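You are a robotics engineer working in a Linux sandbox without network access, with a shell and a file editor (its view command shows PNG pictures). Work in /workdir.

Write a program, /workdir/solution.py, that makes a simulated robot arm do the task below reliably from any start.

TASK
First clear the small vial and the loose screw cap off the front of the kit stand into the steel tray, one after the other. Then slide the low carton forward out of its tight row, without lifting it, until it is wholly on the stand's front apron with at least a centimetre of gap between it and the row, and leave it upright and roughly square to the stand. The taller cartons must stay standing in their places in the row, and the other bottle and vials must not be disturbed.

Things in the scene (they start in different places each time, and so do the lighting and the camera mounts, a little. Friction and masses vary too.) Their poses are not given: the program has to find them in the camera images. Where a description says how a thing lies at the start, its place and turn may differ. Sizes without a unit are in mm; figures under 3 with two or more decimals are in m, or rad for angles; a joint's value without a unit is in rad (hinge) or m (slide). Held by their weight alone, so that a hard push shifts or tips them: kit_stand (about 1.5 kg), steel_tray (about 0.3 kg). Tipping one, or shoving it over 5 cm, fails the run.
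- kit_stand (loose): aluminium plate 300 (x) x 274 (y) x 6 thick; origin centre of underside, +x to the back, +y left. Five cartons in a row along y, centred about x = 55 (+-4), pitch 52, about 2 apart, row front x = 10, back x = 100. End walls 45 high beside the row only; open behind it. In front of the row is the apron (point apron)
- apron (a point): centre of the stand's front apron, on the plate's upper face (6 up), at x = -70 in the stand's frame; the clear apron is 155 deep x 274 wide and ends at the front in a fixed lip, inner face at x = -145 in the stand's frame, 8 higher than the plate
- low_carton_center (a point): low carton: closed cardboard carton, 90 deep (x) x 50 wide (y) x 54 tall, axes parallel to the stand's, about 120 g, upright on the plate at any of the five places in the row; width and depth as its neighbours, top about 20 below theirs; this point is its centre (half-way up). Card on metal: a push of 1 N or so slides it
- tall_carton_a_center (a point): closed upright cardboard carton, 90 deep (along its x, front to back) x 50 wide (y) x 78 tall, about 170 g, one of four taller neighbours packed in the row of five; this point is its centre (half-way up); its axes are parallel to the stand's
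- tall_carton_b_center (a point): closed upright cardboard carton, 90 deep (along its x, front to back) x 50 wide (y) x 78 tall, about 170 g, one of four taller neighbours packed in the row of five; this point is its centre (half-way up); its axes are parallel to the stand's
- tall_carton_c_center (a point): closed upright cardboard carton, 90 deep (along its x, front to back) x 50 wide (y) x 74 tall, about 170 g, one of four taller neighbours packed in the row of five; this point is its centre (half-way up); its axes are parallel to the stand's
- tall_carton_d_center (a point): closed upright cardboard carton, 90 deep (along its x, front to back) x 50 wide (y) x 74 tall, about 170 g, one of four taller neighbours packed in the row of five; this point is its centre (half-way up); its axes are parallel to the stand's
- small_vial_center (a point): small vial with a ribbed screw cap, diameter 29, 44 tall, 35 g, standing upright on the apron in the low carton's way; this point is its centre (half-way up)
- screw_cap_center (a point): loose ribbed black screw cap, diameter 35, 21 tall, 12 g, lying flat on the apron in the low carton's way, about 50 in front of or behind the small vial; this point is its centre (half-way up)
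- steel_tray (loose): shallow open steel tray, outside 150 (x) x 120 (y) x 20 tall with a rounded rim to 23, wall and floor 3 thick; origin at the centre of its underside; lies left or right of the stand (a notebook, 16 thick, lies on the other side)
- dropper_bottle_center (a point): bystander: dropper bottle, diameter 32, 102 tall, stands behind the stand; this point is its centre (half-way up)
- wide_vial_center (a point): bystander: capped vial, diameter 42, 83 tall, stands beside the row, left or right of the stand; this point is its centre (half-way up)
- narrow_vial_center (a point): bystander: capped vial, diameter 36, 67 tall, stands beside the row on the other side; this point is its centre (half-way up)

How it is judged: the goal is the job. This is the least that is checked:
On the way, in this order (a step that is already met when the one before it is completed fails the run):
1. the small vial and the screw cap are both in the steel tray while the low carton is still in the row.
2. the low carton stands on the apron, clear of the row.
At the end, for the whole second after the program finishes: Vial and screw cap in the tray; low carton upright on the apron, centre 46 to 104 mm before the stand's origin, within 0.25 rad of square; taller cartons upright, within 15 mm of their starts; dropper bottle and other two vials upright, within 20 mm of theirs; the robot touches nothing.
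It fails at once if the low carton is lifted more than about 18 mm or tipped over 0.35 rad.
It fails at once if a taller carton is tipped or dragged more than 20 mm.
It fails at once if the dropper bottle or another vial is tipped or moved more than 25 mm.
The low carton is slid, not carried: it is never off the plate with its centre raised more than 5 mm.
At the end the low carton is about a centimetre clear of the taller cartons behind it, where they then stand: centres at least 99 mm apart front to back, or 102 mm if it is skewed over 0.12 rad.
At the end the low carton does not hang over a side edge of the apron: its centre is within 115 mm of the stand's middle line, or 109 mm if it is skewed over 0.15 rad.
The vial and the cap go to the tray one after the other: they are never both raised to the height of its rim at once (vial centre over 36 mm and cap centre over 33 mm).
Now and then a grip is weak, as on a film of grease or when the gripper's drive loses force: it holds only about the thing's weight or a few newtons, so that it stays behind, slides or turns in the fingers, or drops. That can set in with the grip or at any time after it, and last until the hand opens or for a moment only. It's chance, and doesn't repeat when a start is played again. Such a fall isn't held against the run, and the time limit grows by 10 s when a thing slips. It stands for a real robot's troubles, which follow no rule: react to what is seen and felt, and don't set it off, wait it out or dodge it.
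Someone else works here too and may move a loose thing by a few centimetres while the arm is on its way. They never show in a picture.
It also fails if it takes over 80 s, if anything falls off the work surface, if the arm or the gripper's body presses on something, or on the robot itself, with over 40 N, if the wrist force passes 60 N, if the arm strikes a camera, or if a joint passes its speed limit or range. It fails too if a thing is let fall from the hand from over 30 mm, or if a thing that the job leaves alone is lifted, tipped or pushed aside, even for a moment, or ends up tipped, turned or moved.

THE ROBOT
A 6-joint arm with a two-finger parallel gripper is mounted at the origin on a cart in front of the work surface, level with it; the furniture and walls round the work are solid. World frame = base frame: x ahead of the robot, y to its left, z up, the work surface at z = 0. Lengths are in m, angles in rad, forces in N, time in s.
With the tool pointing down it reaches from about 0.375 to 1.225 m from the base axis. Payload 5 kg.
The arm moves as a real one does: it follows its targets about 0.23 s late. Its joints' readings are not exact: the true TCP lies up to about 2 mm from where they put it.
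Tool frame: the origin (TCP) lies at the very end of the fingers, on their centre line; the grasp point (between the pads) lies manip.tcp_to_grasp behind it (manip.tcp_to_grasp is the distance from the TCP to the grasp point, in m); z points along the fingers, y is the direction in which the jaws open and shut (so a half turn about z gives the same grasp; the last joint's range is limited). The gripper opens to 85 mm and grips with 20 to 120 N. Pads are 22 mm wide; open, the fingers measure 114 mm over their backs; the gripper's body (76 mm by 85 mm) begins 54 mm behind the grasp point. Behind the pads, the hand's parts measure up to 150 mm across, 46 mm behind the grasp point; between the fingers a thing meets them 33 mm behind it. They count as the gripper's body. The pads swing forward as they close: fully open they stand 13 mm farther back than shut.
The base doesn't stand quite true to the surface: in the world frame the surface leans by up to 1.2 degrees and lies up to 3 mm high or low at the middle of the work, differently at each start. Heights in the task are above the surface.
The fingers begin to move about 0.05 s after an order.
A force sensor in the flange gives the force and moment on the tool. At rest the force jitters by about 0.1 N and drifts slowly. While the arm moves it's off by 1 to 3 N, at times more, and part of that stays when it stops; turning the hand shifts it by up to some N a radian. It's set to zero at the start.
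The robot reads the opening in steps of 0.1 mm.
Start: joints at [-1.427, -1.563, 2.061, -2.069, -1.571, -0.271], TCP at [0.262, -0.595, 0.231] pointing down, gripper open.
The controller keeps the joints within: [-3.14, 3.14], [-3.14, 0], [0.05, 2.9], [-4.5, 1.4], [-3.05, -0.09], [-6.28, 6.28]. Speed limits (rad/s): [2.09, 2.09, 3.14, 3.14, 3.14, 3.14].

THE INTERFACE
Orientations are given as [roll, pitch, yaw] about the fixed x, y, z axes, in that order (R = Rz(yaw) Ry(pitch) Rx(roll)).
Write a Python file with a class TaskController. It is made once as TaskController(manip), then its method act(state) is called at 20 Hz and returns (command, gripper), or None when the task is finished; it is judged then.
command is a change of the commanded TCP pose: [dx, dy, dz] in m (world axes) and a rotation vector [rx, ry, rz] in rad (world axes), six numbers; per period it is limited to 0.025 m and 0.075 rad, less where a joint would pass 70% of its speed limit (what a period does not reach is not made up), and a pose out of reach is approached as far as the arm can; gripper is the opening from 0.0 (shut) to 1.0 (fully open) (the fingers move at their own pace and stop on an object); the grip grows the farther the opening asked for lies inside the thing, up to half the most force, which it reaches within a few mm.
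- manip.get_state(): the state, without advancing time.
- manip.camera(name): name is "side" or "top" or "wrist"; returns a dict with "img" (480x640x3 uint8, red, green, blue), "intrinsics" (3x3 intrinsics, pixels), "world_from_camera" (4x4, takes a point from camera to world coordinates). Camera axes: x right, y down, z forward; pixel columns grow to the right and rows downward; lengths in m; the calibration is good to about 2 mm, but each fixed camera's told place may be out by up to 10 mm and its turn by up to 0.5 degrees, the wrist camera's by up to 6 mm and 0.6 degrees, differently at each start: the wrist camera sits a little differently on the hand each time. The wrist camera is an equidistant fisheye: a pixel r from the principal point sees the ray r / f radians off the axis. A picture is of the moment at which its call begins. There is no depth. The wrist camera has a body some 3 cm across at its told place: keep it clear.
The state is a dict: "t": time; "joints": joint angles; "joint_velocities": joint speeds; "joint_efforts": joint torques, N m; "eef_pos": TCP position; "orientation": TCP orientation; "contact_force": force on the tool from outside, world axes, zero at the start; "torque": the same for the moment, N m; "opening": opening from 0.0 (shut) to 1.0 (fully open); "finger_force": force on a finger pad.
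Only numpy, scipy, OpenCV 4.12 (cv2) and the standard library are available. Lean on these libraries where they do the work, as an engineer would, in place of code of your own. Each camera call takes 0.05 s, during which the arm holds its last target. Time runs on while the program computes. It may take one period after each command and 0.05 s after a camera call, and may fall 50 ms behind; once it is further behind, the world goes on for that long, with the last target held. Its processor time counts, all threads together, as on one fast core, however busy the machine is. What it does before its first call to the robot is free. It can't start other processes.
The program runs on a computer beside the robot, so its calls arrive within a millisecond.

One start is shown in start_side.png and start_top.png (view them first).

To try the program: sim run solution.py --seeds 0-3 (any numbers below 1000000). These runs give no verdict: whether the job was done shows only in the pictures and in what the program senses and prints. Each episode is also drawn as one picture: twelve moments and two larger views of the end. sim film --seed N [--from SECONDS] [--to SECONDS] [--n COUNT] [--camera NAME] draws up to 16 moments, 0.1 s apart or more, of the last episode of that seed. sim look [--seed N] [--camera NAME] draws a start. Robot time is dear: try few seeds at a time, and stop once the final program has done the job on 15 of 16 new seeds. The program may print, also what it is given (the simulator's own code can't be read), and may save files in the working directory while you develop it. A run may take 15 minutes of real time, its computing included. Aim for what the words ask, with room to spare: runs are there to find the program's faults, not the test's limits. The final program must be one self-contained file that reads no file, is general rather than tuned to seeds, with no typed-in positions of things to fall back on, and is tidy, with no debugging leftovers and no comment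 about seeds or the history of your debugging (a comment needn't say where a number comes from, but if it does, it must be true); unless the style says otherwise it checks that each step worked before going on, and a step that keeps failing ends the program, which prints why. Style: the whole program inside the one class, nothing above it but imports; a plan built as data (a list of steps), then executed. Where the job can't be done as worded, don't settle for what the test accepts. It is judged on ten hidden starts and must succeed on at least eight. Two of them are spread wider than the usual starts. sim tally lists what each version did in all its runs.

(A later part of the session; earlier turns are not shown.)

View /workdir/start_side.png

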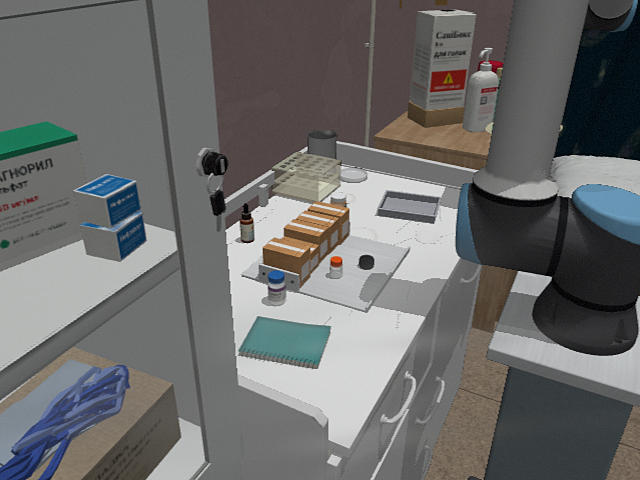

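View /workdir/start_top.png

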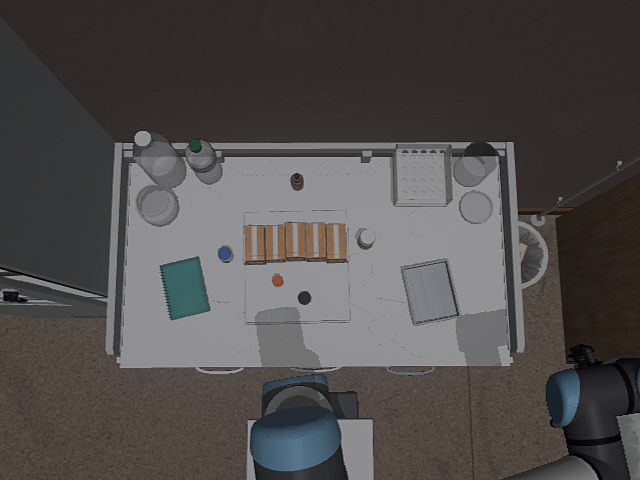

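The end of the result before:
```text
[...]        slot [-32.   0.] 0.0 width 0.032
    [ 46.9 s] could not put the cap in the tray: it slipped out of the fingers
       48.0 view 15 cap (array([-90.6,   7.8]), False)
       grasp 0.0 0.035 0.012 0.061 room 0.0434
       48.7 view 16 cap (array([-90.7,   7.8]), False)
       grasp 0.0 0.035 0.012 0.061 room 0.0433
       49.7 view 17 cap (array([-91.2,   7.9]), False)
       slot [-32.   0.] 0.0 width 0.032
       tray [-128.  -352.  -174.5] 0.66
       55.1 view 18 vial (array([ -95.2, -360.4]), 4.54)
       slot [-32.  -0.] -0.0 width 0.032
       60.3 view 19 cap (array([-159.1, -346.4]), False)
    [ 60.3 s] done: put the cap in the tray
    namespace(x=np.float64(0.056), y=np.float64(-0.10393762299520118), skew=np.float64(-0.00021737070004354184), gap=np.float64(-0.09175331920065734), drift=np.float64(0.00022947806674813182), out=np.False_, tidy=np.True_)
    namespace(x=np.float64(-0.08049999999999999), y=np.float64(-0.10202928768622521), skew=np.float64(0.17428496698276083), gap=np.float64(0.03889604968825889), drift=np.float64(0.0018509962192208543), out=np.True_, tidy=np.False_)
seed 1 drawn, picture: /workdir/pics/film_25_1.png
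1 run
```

```bash
cd /workdir; (cat solution.py dev/rec.py dev/inj2.py; echo "TaskController.done={'vial','cap'}") > dev/run.py; sim run dev/run.py --seeds 5 > o.txt; grep -v "view\|grasp\|slot\|^    \[[0-9].*mount" o.txt; cat solution.py
```

```text
seed 5: ran (59.71 s, 1.36 s of it while the program computed)
  peaks (forces smoothed over 0.04 s; joint_speed as a share of its limit): {'wrist_N': 12.59, 'joint_speed': 0.52}
  printed:
       tray [ -14.  -326.  -139.6] 0.59
    [  6.9 s] the low carton is number 1 from the right
    [  6.9 s] done: survey the scene
       tray [ -12.  -332.  -104.7] 0.63
    [ 20.9 s] done: put the vial in the tray
       tray [ -12.  -332.  -104.7] 0.61
    [ 33.4 s] done: put the cap in the tray
    namespace(x=np.float64(0.052500000000000005), y=np.float64(-0.1039072685848741), skew=np.float64(-0.0004621329939255745), gap=np.float64(-0.08664857399256765), drift=np.float64(0.00028723308651727974), out=np.False_, tidy=np.True_)
    [ 48.3 s] could not slide the low carton out: the low carton's neighbours are not to be seen
    namespace(x=np.float64(-0.08024999999999999), y=np.float64(-0.10258950682746071), skew=np.float64(0.176555247395364), gap=np.float64(0.03869440109724819), drift=np.float64(0.004607328252648081), out=np.True_, tidy=np.False_)
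    namespace(x=np.float64(-0.07225), y=np.float64(-0.10419489132148187), skew=np.float64(0.0033264352241651127), gap=np.float64(0.03598014711560372), drift=np.float64(0.0010000496708803543), out=np.True_, tidy=np.True_)
    [ 58.4 s] the low carton is at x -72 mm, y -104 mm, skew 0.00 rad, 36 mm clear of its neighbours, which moved 1 mm
    [ 58.4 s] done: slide the low carton out
    data/r_0.3051_-0.0289.pkl q3max 2.654318311782642 [array([  26.5, -180.5]), array([  2.5, 186.5])]
seed 5 drawn, picture: /workdir/pics/film_26_5.png
1 run
from itertools import permutations, product
from types import SimpleNamespace

import cv2
import numpy as np
from scipy.optimize import least_squares
from scipy.spatial.transform import Rotation


class TaskController:
    """Clears the vial and the cap into the tray, then pushes the low carton out of its row.

    The plan is a list of steps. Each step is a generator that yields one arm command per
    period, checks its own result, and raises StepFailed if it has to be tried again.

    Places are kept in the work frame: the stand's frame as first measured, with z = 0 on the
    work surface. A planar pose is (x, y, yaw). Lengths are in m, angles in rad, forces in N.
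    """

    class StepFailed(Exception):
        """A step did not have the result it should."""

    PERIOD = 0.05
    STROKE = 0.085                  # widest opening of the jaws
    SAFE_Z = 0.105                  # the finger tips pass over the cartons and vials
    CARRY_Z = 0.070                 # a thing clears the tray's rim even if it slid in the grip
    NEAREST_REACH = 0.38
    ENOUGH_ROOM = 0.016

    PLATE = 0.006
    PLATE_HALF = (0.150, 0.137)
    LIP_X = -0.145
    ROW_X = 0.055
    ROW_Y = 0.052 * np.arange(-2, 3)
    CARTON_HALF = (0.045, 0.025)
    CARTON_HEIGHTS = (0.054, 0.074, 0.074, 0.078, 0.078)
    GOAL_X = -0.072                 # where the low carton's centre should end
    PUSH_DEPTH = 0.021              # finger tips below the low carton's top
    FINGER = 0.013                  # thickness of a finger where it meets the carton
    TRAY_HALF = (0.075, 0.060)
    TRAY_WALL = 0.003
    TRAY_RIM = 0.023
    BYSTANDERS = ((0.021, 0.083), (0.018, 0.067))       # radius, height

    # mark, band: diameter and depth of the coloured part, as it shows in pictures;
    # grip: height of the finger tips; slot: preferred place along the tray.
    THINGS = {
        "vial": SimpleNamespace(width=0.029, height=0.044, mark=0.0245, band=0.010,
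                                grip=0.022, slot=0.032),
        "cap": SimpleNamespace(width=0.035, height=0.021, mark=0.0335, band=0.018,
                               grip=0.006, slot=-0.030),
    }

    # Camera place, hand yaw, and hand tilt about x and y. Turning and tilting the hand between
    # pictures is what reveals how the camera sits on it.
    SURVEY_VIEWS = (((0.055, -0.09, 0.38), -1.57, (0.28, 0.0)),
                    ((0.055, 0.09, 0.33), -0.20, (-0.42, 0.0)),
                    ((-0.040, 0.0, 0.31), 0.0, (0.0, -0.38)),
                    ((0.035, 0.0, 0.40), 0.0, (0.0, 0.0)))

    def __init__(self, manip):
        self.manip = manip
        self.state = manip.get_state()
        self.target = self.tool_pose()          # commanded TCP pose, world frame
        self.jaws = self.STROKE                 # commanded opening
        self.work = np.eye(4)                   # world from work frame
        self.mount = np.eye(4)                  # correction to the wrist camera's told pose
        self.stand = np.zeros(3)
        self.cartons = None                     # planar pose of each carton
        self.tops = None                        # height of each carton's top
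        self.tape = None                        # length of the tape along a carton's top
        self.low = None                         # index of the low carton
        self.tray = None
        self.bystanders = []
        self.grasp = None                       # how the thing in the hand is held
        self.seen = {}                          # latest sighting of the vial and the cap
        plan = [
            {"name": "survey the scene", "do": self.survey, "args": (), "tries": 2},
            {"name": "put the vial in the tray", "do": self.transfer, "args": ("vial",), "tries": 4},
            {"name": "put the cap in the tray", "do": self.transfer, "args": ("cap",), "tries": 4},
            {"name": "slide the low carton out", "do": self.slide_carton, "args": (), "tries": 3},
        ]
        self.commands = self.execute(plan)

    def act(self, state):
        self.state = state
        command = next(self.commands, None)
        return None if command is None else (command, self.jaws / self.STROKE)

    def execute(self, plan):
        for step in plan:
            for _ in range(step["tries"]):
                try:
                    yield from self.rise()
                    yield from step["do"](*step["args"])
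                except self.StepFailed as why:
                    self.say(f"could not {step['name']}: {why}")
                    if not self.is_holding():
                        self.grasp = None
                else:
                    self.say(f"done: {step['name']}")
                    break
            else:
                self.say(f"giving up: failed {step['tries']} times to {step['name']}")
                return

    def say(self, text):
        print(f"[{self.state['t']:5.1f} s] {text}")

    # ------------------------------------------------------------------ steps

    def survey(self):
        """Find the stand, calibrate the wrist camera on the cartons, then find the rest."""
        self.work, self.mount = np.eye(4), np.eye(4)
        overview = self.look("top")
        self.work = rough = self.find_row(overview, (0.6, 0.0), (0.3, 0.5))
        views = []
        for camera, yaw, tilt in self.SURVEY_VIEWS:
            yield from self.move(self.viewpoint(camera, yaw, tilt), speed=0.45)
            views.append(self.look())
        self.work = self.work @ self.find_row(views[-1], (self.ROW_X, 0.0), (0.13, 0.22))
        self.cartons = np.array([(self.ROW_X, y, 0.0) for y in self.ROW_Y])
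        self.tops = np.full(5, self.PLATE + np.mean(self.CARTON_HEIGHTS))
        self.calibrate(views, height_doubt=0.02)
        self.rank_cartons()
        self.calibrate(views, height_doubt=0.0002)
        # The top camera's error is mostly a shift, which shows in where it put the stand.
        overview.pose[:3, 3] += self.work[:3, 3] - rough[:3, 3]
        self.tray = self.find_tray_anywhere(overview)
        self.bystanders = self.find_bystanders(views[1:] + [overview])
        for name, view in product(self.THINGS, (overview, views[0], views[-1])):
            self.sight(name, view, (-0.07, 0.0), (0.11, 0.18))
        self.say(f"the low carton is number {self.low + 1} from the right")

    def transfer(self, name):
        """Move one thing into the tray and see that it is there."""
        if self.grasp is None:
            if name not in self.seen:
                yield from self.search(name)
            if self.in_tray(name):
                return
            yield from self.pick(name)
        yield from self.place(name)
        yield from self.search(name)
        if not self.in_tray(name):
            raise self.StepFailed("it is not in the tray")

    def pick(self, name):
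        """Come down on a thing in stages, looking again at each, and grip it."""
        close = False
        for _ in range(8):
            expected = self.seen.pop(name)
            grasp = self.choose_grasp(name, expected)
            self.jaws = grasp.opening
            z = expected.top + 0.020 if close else self.SAFE_Z
            yield from self.move(self.down(*expected.xy, z, grasp.yaw), speed=0.15 if close else 0.35)
            if not self.sight(name, self.look(), expected.xy, (0.09, 0.09)):
                raise self.StepFailed("it is not where it was seen")
            shift = np.linalg.norm(self.seen[name].xy - expected.xy)
            if shift > (0.005 if close else 0.010) or self.seen[name].lying != expected.lying:
                self.say(f"the {name} is {shift * 1000:.0f} mm from where it was expected")
                yield from self.rise()
                close = False
            elif close:
                break
            else:
                close = True
        else:
            raise self.StepFailed("it does not keep still")
        x, y = self.seen.pop(name).xy
        yield from self.move(self.down(x, y, z - 0.012, grasp.yaw), speed=0.10, settle=False)
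        speed = 0.012 if expected.lying else 0.05       # a fallen thing's outline is less certain
        if (yield from self.move(self.down(x, y, grasp.z, grasp.yaw), speed=speed, guard=5.0)):
            raise self.StepFailed("the fingers met something on the way down")
        yield from self.squeeze(grasp.span)
        grasp.width = self.opening()
        if abs(grasp.width - grasp.span) > 0.006:
            yield from self.set_jaws(grasp.opening)
            raise self.StepFailed(f"the jaws stopped at {grasp.width * 1000:.0f} mm")
        self.grasp = grasp

    def place(self, name):
        """Carry the gripped thing to the tray, look where that is now, and set the thing down."""
        x, y, _, yaw = self.where()
        yield from self.move(self.down(x, y, self.CARRY_Z, yaw), speed=0.12, settle=False)
        for _ in range(4):
            yaw = self.choose_slot(name)[2]
            lookout = self.to_parent((*self.tray[:2], yaw), (-0.015, 0))
            yield from self.carry(*lookout, yaw)
            shift = self.track_tray(self.look(), reach=0.07)
            if shift is None:
                yield from self.move(self.down(*lookout, 0.20, yaw), speed=0.18)
                if self.track_tray(self.look(), reach=0.14) is None:
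                    raise self.StepFailed("the tray is not where it was seen")
            elif shift < 0.015:
                break
            else:
                self.say(f"the tray is {shift * 1000:.0f} mm from where it was expected")
        else:
            raise self.StepFailed("the tray does not keep still")
        yield from self.set_down(*self.choose_slot(name))

    def carry(self, x, y, yaw):
        """Carry low and slowly, round the tall things, so that a slip does little harm."""
        route = [self.down(*xy, self.CARRY_Z, yaw) for xy in self.choose_route((x, y))]
        yield from self.move(*route, speed=0.18)

    def set_down(self, x, y, yaw):
        """Lower and release; the last stretch is felt, as the thing may have slid in the grip."""
        grasp = self.grasp
        z = self.TRAY_WALL + grasp.above_base + 0.002
        slide = min(grasp.below_top - 0.002, 0.020)
        yield from self.move(self.down(x, y, self.CARRY_Z, yaw), speed=0.15)
        yield from self.move(self.down(x, y, z + slide, yaw), speed=0.15)
        yield from self.move(self.down(x, y, z, yaw), speed=0.010, guard=4.0)
        self.grasp = None
        yield from self.set_jaws(grasp.width + 0.012)

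    def search(self, name):
        """Look for a thing: under the hand first, then from higher up, along the way to the tray."""
        yield from self.rise()
        yield from self.set_jaws(0.065)
        here = self.where()[:2]
        if self.sight(name, self.look(), here, (0.09, 0.09)):
            return
        self.jaws = self.STROKE
        apron = self.to_parent(self.stand, (-0.07, 0.0))
        for xy in (here, apron, (apron + self.tray[:2]) / 2, self.tray[:2]):
            yield from self.move(self.viewpoint((*xy, 0.40), -1.57))
            if self.sight(name, self.look(), xy, (0.22, 0.22)):
                return
        raise self.StepFailed(f"the {name} is nowhere to be seen")

    def slide_carton(self):
        """Push the low carton out from behind with the shut fingers, and square it if need be."""
        self.jaws = 0.0
        found = yield from self.inspect_cartons()
        if not found.out:
            yield from self.push_carton(found)
            found = yield from self.inspect_cartons()
        if found.out and not found.tidy:
            yield from self.square_carton()
            found = yield from self.inspect_cartons()
        report = (f"the low carton is at x {found.x * 1000:.0f} mm, y {found.y * 1000:.0f} mm, skew "
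                  f"{found.skew:.2f} rad, {found.gap * 1000:.0f} mm clear of its neighbours, "
                  f"which moved {found.drift * 1000:.0f} mm")
        if not (found.out and found.tidy):
            raise self.StepFailed(report)
        self.say(report)

    def push_carton(self, found):
        x, y = found.x, found.y
        behind = self.CARTON_HALF[0] + self.FINGER
        start = self.to_parent(self.stand, (x + behind + 0.008, y))
        end = self.to_parent(self.stand, (self.GOAL_X + behind, y))
        back_off = self.to_parent(self.stand, (self.GOAL_X + behind + 0.008, y))
        z = self.tops[self.low] - self.PUSH_DEPTH
        yaw = self.stand[2] - np.pi / 2         # the hand's narrow side fits between the neighbours
        yield from self.set_jaws(0.0)
        yield from self.move(self.down(*start, self.SAFE_Z, yaw))
        if (yield from self.move(self.down(*start, z, yaw), speed=0.06, guard=7.0)):
            raise self.StepFailed("the fingers met something behind the carton")
        if (yield from self.move(self.down(*end, z, yaw), speed=0.05, guard=9.0)):
            raise self.StepFailed("the carton jammed")
        yield from self.move(self.down(*back_off, z, yaw), speed=0.06, settle=False)
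        yield from self.rise()

    def square_carton(self):
        """Take the carton by its sides where it stands and slide it square."""
        x, y, yaw = self.cartons[self.low]
        goal = self.to_parent(self.stand, (self.GOAL_X, self.ROW_Y[self.low]))
        z = self.tops[self.low] - self.PUSH_DEPTH
        yield from self.set_jaws(0.075)
        yield from self.move(self.down(x, y, self.SAFE_Z, yaw))
< truncated lines 294-662 >
...xels = np.round(self.to_parent((0, 0, yaw), outline[:, :2]) / step).astype(int)
        reach = np.abs(pixels).max()
        doubled = 2 * (outline[:, 2] + yaw)
        sums = []
        for channel, weights in enumerate((np.cos(doubled), np.sin(doubled), 1.0)):
            kernel = np.zeros((2 * reach + 1,) * 2, np.float32)
            np.add.at(kernel, (pixels[:, 1] + reach, pixels[:, 0] + reach), weights / len(outline))
            sums.append(cv2.filter2D(field[..., channel], -1, kernel, borderType=cv2.BORDER_CONSTANT))
        return (sums[0] + sums[1]) / (sums[2] + 0.15)

    def match_tray(self, view, centre, half, yaws, allowed):
        """Best pose of the tray's rim in a rectangle, and its score; allowed limits the places."""
        step = 0.002
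        field, place = self.edge_field([view], centre, half, self.TRAY_RIM - 0.002, step)
        length, width = np.array(self.TRAY_HALF) - self.TRAY_WALL / 2
        outline = np.array([(x, side * (width + d), np.pi / 2) for side in (-1, 1) for d in (-step, step)
                            for x in np.arange(-length, length, step)]
                           + [(side * (length + d), y, 0) for side in (-1, 1) for d in (-step, step)
                              for y in np.arange(-width, width, step)])
        mask = allowed(place(np.dstack(np.indices(field.shape[:2])[::-1]))).astype(np.uint8)
        found = []
        for yaw in yaws:
            _, score, _, pixel = cv2.minMaxLoc(self.match_outline(field, outline, yaw, step), mask)
            found.append((np.array([*place(pixel), yaw]), score))
        return max(found, key=lambda match: match[1])

    def find_tray_anywhere(self, view):
        """The tray lies beside the stand, on the side that the coloured notebook does not."""
        rgb, _, _ = self.rectify(view, view.rgb, (-0.04, 0, 0), (0.17, 0.55), 0.016, 0.005)
        teal = rgb[..., 1] > 1.4 * rgb[..., 0] + 10
        right, left = (part.sum() for part in np.array_split(teal, 2))
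        side = 1 if right > left else -1
        pose, score = self.match_tray(
            view, (-0.07, side * 0.38), (0.33, 0.29), np.radians(np.arange(-88, 90, 4)),
            lambda xy: np.all(np.abs(xy - (-0.07, side * 0.38)) < (0.24, 0.21), axis=-1))
        if score < 0.30:
            raise self.StepFailed("the tray is not to be seen")
        return pose

    def track_tray(self, view, reach):
        """Measure the tray afresh, with what lies in it; returns how far it has moved, or None."""
        before = self.tray
        pose, score = self.match_tray(view, before[:2], (reach + 0.09, reach + 0.09),
                                      before[2] + np.radians(np.arange(-24, 25, 2)),
                                      lambda xy: np.linalg.norm(xy - before[:2], axis=-1) < reach)
        if score < 0.30:
            return None
        contents = [name for name in self.seen if self.in_tray(name)]
        self.tray = pose
        for name in contents:
            xy = self.to_parent(pose, self.to_local(before, self.seen[name].xy))
            self.seen[name].xy = xy
            self.sight(name, view, xy, (0.07, 0.07))
        return np.linalg.norm(pose[:2] - before[:2])

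    def find_bystanders(self, views):
        """The vial at either end of the row, by the circle of its cap."""
        step, ring = 0.0015, np.radians(np.arange(0, 360, 5))
        found = []
        for side in (-1, 1):
            matches = []
            for radius, height in self.BYSTANDERS:
                field, place = self.edge_field(views, (0.04, side * 0.20), (0.12, 0.06), height, step)
                outline = np.column_stack([radius * np.cos(ring), radius * np.sin(ring), ring])
                _, score, _, pixel = cv2.minMaxLoc(self.match_outline(field, outline, 0, step))
                matches.append((score, place(pixel)))
            found.append(max(matches, key=lambda match: match[0])[1])
        return found

    def sight(self, name, view, centre, half):
        """Look for the vial's orange top or the black cap near centre, and note it if found."""
        thing, step = self.THINGS[name], 0.001
        z = self.level_at(centre) + thing.height - thing.band / 2
        rgb, clear, place = self.rectify(view, view.rgb, (*centre, 0), half, z, step)
        hue, saturation, value = cv2.split(cv2.cvtColor(cv2.blur(rgb, (3, 3)), cv2.COLOR_RGB2HSV))
        if name == "vial":
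            masks = [((hue < most) | (hue > 350)) & (saturation > least) & (value > 35)
                     for most, least in ((22, 0.19), (22, 0.42), (25, 0.52), (29, 0.62))]
        else:
            masks = [(value < most) & (saturation * value < 22) for most in range(28, 113, 12)]
        hidden = cv2.dilate(np.uint8(~clear), self.disc(3))
        found = []
        for mask in masks:
            mask = cv2.morphologyEx(np.uint8(mask & clear), cv2.MORPH_CLOSE, self.disc(3))
            mask = cv2.morphologyEx(mask, cv2.MORPH_OPEN, self.disc(7))
            for contour in cv2.findContours(mask, cv2.RETR_EXTERNAL, cv2.CHAIN_APPROX_NONE)[0]:
                pixels, moments = contour[:, 0], cv2.moments(contour)
                if (hidden[pixels[:, 1], pixels[:, 0]].any()
                        or not 0.2 < moments["m00"] * (step / thing.mark) ** 2 < 2.0):
                    continue
                xy = place((moments["m10"] / moments["m00"], moments["m01"] / moments["m00"]))
                x, y = self.to_local(self.stand, xy)
                if x > 0.15 or (x > 0.01 and abs(y) < self.PLATE_HALF[1]):
                    continue                    # the dropper bottle, or the row
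                seen, overlap = self.fit_cylinder(thing, view, place(pixels), xy, z)
                cost = np.linalg.norm(seen.xy - centre) - overlap
                if name == "cap":               # a shadow of the same shape is paler
                    blob = cv2.drawContours(np.zeros_like(mask), [contour], 0, 1, cv2.FILLED)
                    shade = cv2.mean(value, blob)[0]
                    around = np.median(value[cv2.dilate(blob, self.disc(11)) > blob])
                    if shade > min(0.72 * around, 0.5 * np.percentile(view.rgb[::8, ::8], 85)):
                        continue
                    cost += shade / 200
                if overlap > (0.70 if name == "cap" else 0.55):
                    found.append((cost, seen))
        if not found:
            return False
        seen = self.seen[name] = min(found, key=lambda match: match[0])[1]
        if name == "vial" and seen.lying:
            self.find_vial_body(view, seen)
        return True

    def fit_cylinder(self, thing, view, outline, middle, z):
        """Explain an outline, traced at height z, as a thing's coloured part, upright or lying.

        Returns the sighting and the share by which its silhouette and the outline overlap.
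        """
        camera = self.camera_pose(view)[:3, 3]
        sight_line = (middle - camera[:2]) / (camera[2] - z)
        base = self.level_at(middle)
        traced = cv2.convexHull(np.float32(1000 * outline))
        ring = np.radians(np.arange(0, 360, 15))
        cylinder = np.array([(thing.mark * np.cos(a), thing.mark * np.sin(a), end * thing.band)
                             for a in ring for end in (-1, 1)]) / 2
        stances = [(False, 0.0)]
        if view.wrist:                          # the top camera is too far off to tell
            stances += [(True, axis) for axis in np.radians(np.arange(0, 180, 10))]
        fits = []
        for lying, axis in stances:
            height = base + (thing.width / 2 if lying else thing.height - thing.band / 2)
            xy = camera[:2] + sight_line * (camera[2] - height)
            turn = Rotation.from_euler("yz", (lying * np.pi / 2, axis))
            rays = turn.apply(cylinder) + (*xy, height) - camera
            silhouette = camera[:2] + rays[:, :2] * (z - camera[2]) / rays[:, 2:]
            silhouette = cv2.convexHull(np.float32(1000 * silhouette))
            common = cv2.intersectConvexConvex(traced, silhouette)[0]
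            overlap = common / (cv2.contourArea(traced) + cv2.contourArea(silhouette) - common)
            top = base + (thing.width if lying else thing.height)
            fits.append((SimpleNamespace(xy=xy, base=base, top=top, lying=lying, axis=axis), overlap))
        return max(fits, key=lambda fit: fit[1] - 0.03 * fit[0].lying)

    def find_vial_body(self, view, seen):
        """Move a fallen vial's sighting from its orange top to its centre, by the body's outline."""
        vial, step = self.THINGS["vial"], 0.001
        radius, end = vial.width / 2, vial.height - vial.band / 2
        field, _ = self.edge_field([view], seen.xy, (0.05, 0.05), seen.base + radius, step)
        outline = np.array([(x, side * (radius - d), np.pi / 2) for x in np.arange(0.012, end, step)
                            for side in (-1, 1) for d in (0, 0.002)]
                           + [(end + d, y, 0) for y in np.arange(-0.010, 0.010, step) for d in (-0.002, 0.001)])
        middle = len(field) // 2
        seen.axis = max((seen.axis + side + turn for side in (0, np.pi) for turn in np.linspace(-0.3, 0.3, 13)),
                        key=lambda yaw: self.match_outline(field, outline, yaw, step)[middle, middle])
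        seen.xy = self.to_parent((*seen.xy, seen.axis), (end - vial.height / 2, 0))

    # ------------------------------------------------------------------ moving

    def tool_pose(self):
        turn = Rotation.from_euler("xyz", self.state["orientation"])
        return self.matrix(self.state["eef_pos"], turn.as_rotvec())

    def where(self):
        """Commanded x, y, z and yaw of the hand in the work frame."""
        pose = np.linalg.inv(self.work) @ self.target
        return np.array([*pose[:3, 3], np.arctan2(pose[1, 0], pose[0, 0])])

    def down(self, x, y, z, yaw, tilt=(0.0, 0.0)):
        """World pose of the hand pointing down at a place, or tilted from that about x and y."""
        turn = Rotation.from_euler("xy", tilt) * Rotation.from_euler("xz", (np.pi, yaw))
        return self.work @ self.matrix((x, y, z), turn.as_rotvec())

    def viewpoint(self, camera, yaw, tilt=(0.0, 0.0)):
        """Hand pose that puts the wrist camera at a place."""
        return self.down(*camera, yaw, tilt) @ self.matrix((-0.068, -0.019, 0.142), (0, 0, 0))

    def step_to(self, pose):
        turn = Rotation.from_matrix(pose[:3, :3] @ self.target[:3, :3].T).as_rotvec()
        command = np.r_[pose[:3, 3] - self.target[:3, 3], turn]
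        self.target = pose
        return command

    def move(self, *poses, speed=0.30, guard=None, settle=True):
        """Move through the poses' positions to the last pose; True if a force over guard stopped it."""
        resting = np.array(self.state["contact_force"])
        heading = poses[-1][:3, 3] - self.target[:3, 3]
        heading /= np.linalg.norm(heading) + 1e-9
        for _ in range(3):
            path = self.trajectory(poses, speed)
            for tick, pose in enumerate(path + path[-1:] * (20 * settle)):
                yield self.step_to(pose)
                if self.grasp and not self.is_holding():
                    raise self.StepFailed("it slipped out of the fingers")
                if guard and (resting - self.state["contact_force"]) @ heading > guard:
                    yield from self.recoil()
                    return True
                if tick + 1 >= len(path) and (not settle or self.has_arrived()):
                    return False
            # The controller cut the motion short, so go on from where the hand really is.
            self.target, poses = self.tool_pose(), poses[-1:]
        raise self.StepFailed("the arm did not get where it was sent")

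    def trajectory(self, poses, speed):
        """One target per period from the present one through the poses, easing in and out."""
        points = np.array([pose[:3, 3] for pose in (self.target, *poses)])
        marks = np.r_[0, np.cumsum(np.linalg.norm(np.diff(points, axis=0), axis=1) + 1e-9)]
        first = Rotation.from_matrix(self.target[:3, :3])
        turn = (Rotation.from_matrix(poses[-1][:3, :3]) * first.inv()).as_rotvec()
        cruise = int(np.ceil(max(marks[-1] / speed, np.linalg.norm(turn) / 1.2) / self.PERIOD))
        ramp = 3 if speed < 0.1 else 6
        progress = np.cumsum(np.convolve(np.ones(cruise), np.ones(ramp))) / (cruise * ramp)
        return [self.matrix([np.interp(part * marks[-1], marks, axis) for axis in points.T],
                            (Rotation.from_rotvec(part * turn) * first).as_rotvec()) for part in progress]

    def has_arrived(self):
        error = np.linalg.inv(self.target) @ self.tool_pose()
        return (np.linalg.norm(error[:3, 3]) < 0.001
                and Rotation.from_matrix(error[:3, :3]).magnitude() < 0.005)

    def recoil(self):
        """Draw the target back behind the hand, by half as much as it had run ahead."""
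        back = 1.5 * (self.state["eef_pos"] - self.target[:3, 3])
        yield self.step_to(self.matrix(back * min(1.0, 0.024 / np.linalg.norm(back)), (0, 0, 0)) @ self.target)
        for _ in range(6):
            yield np.zeros(6)

    def rise(self):
        x, y, z, yaw = self.where()
        if z < self.SAFE_Z - 0.001:
            yield from self.move(self.down(x, y, self.SAFE_Z, yaw), speed=0.20)

    def opening(self):
        return self.state["opening"] * self.STROKE

    def is_holding(self):
        return bool(self.grasp) and self.opening() > max(self.grasp.width - 0.005, self.jaws + 0.001)

    def squeeze(self, width):
        """Close on a thing of that width, gently over the last few millimetres."""
        for inside in (-0.004, -0.004, -0.002, 0.0, 0.002, 0.004, 0.007):
            self.jaws = width - inside
            yield np.zeros(6)
        yield from self.set_jaws(width - 0.010)

    def set_jaws(self, opening):
        """Order an opening and wait until the fingers have stopped."""
        self.jaws = opening
        openings = []
        while len(openings) < 4 or (np.ptp(openings[-3:]) > 0.003 and len(openings) < 40):
            yield np.zeros(6)
            openings.append(self.state["opening"])

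    # ------------------------------------------------------------------ geometry

    @staticmethod
    def matrix(position, rotation_vector):
        pose = np.eye(4)
        pose[:3, :3] = Rotation.from_rotvec(rotation_vector).as_matrix()
        pose[:3, 3] = position
        return pose

    @staticmethod
    def transform(pose, points):
        return points @ pose[:3, :3].T + pose[:3, 3]

    @staticmethod
    def to_parent(frame, points):
        cos, sin = np.cos(frame[2]), np.sin(frame[2])
        return np.asarray(points) @ np.array([(cos, sin), (-sin, cos)]) + frame[:2]

    @staticmethod
    def to_local(frame, points):
        cos, sin = np.cos(frame[2]), np.sin(frame[2])
        return (np.asarray(points) - frame[:2]) @ np.array([(cos, -sin), (sin, cos)])
```

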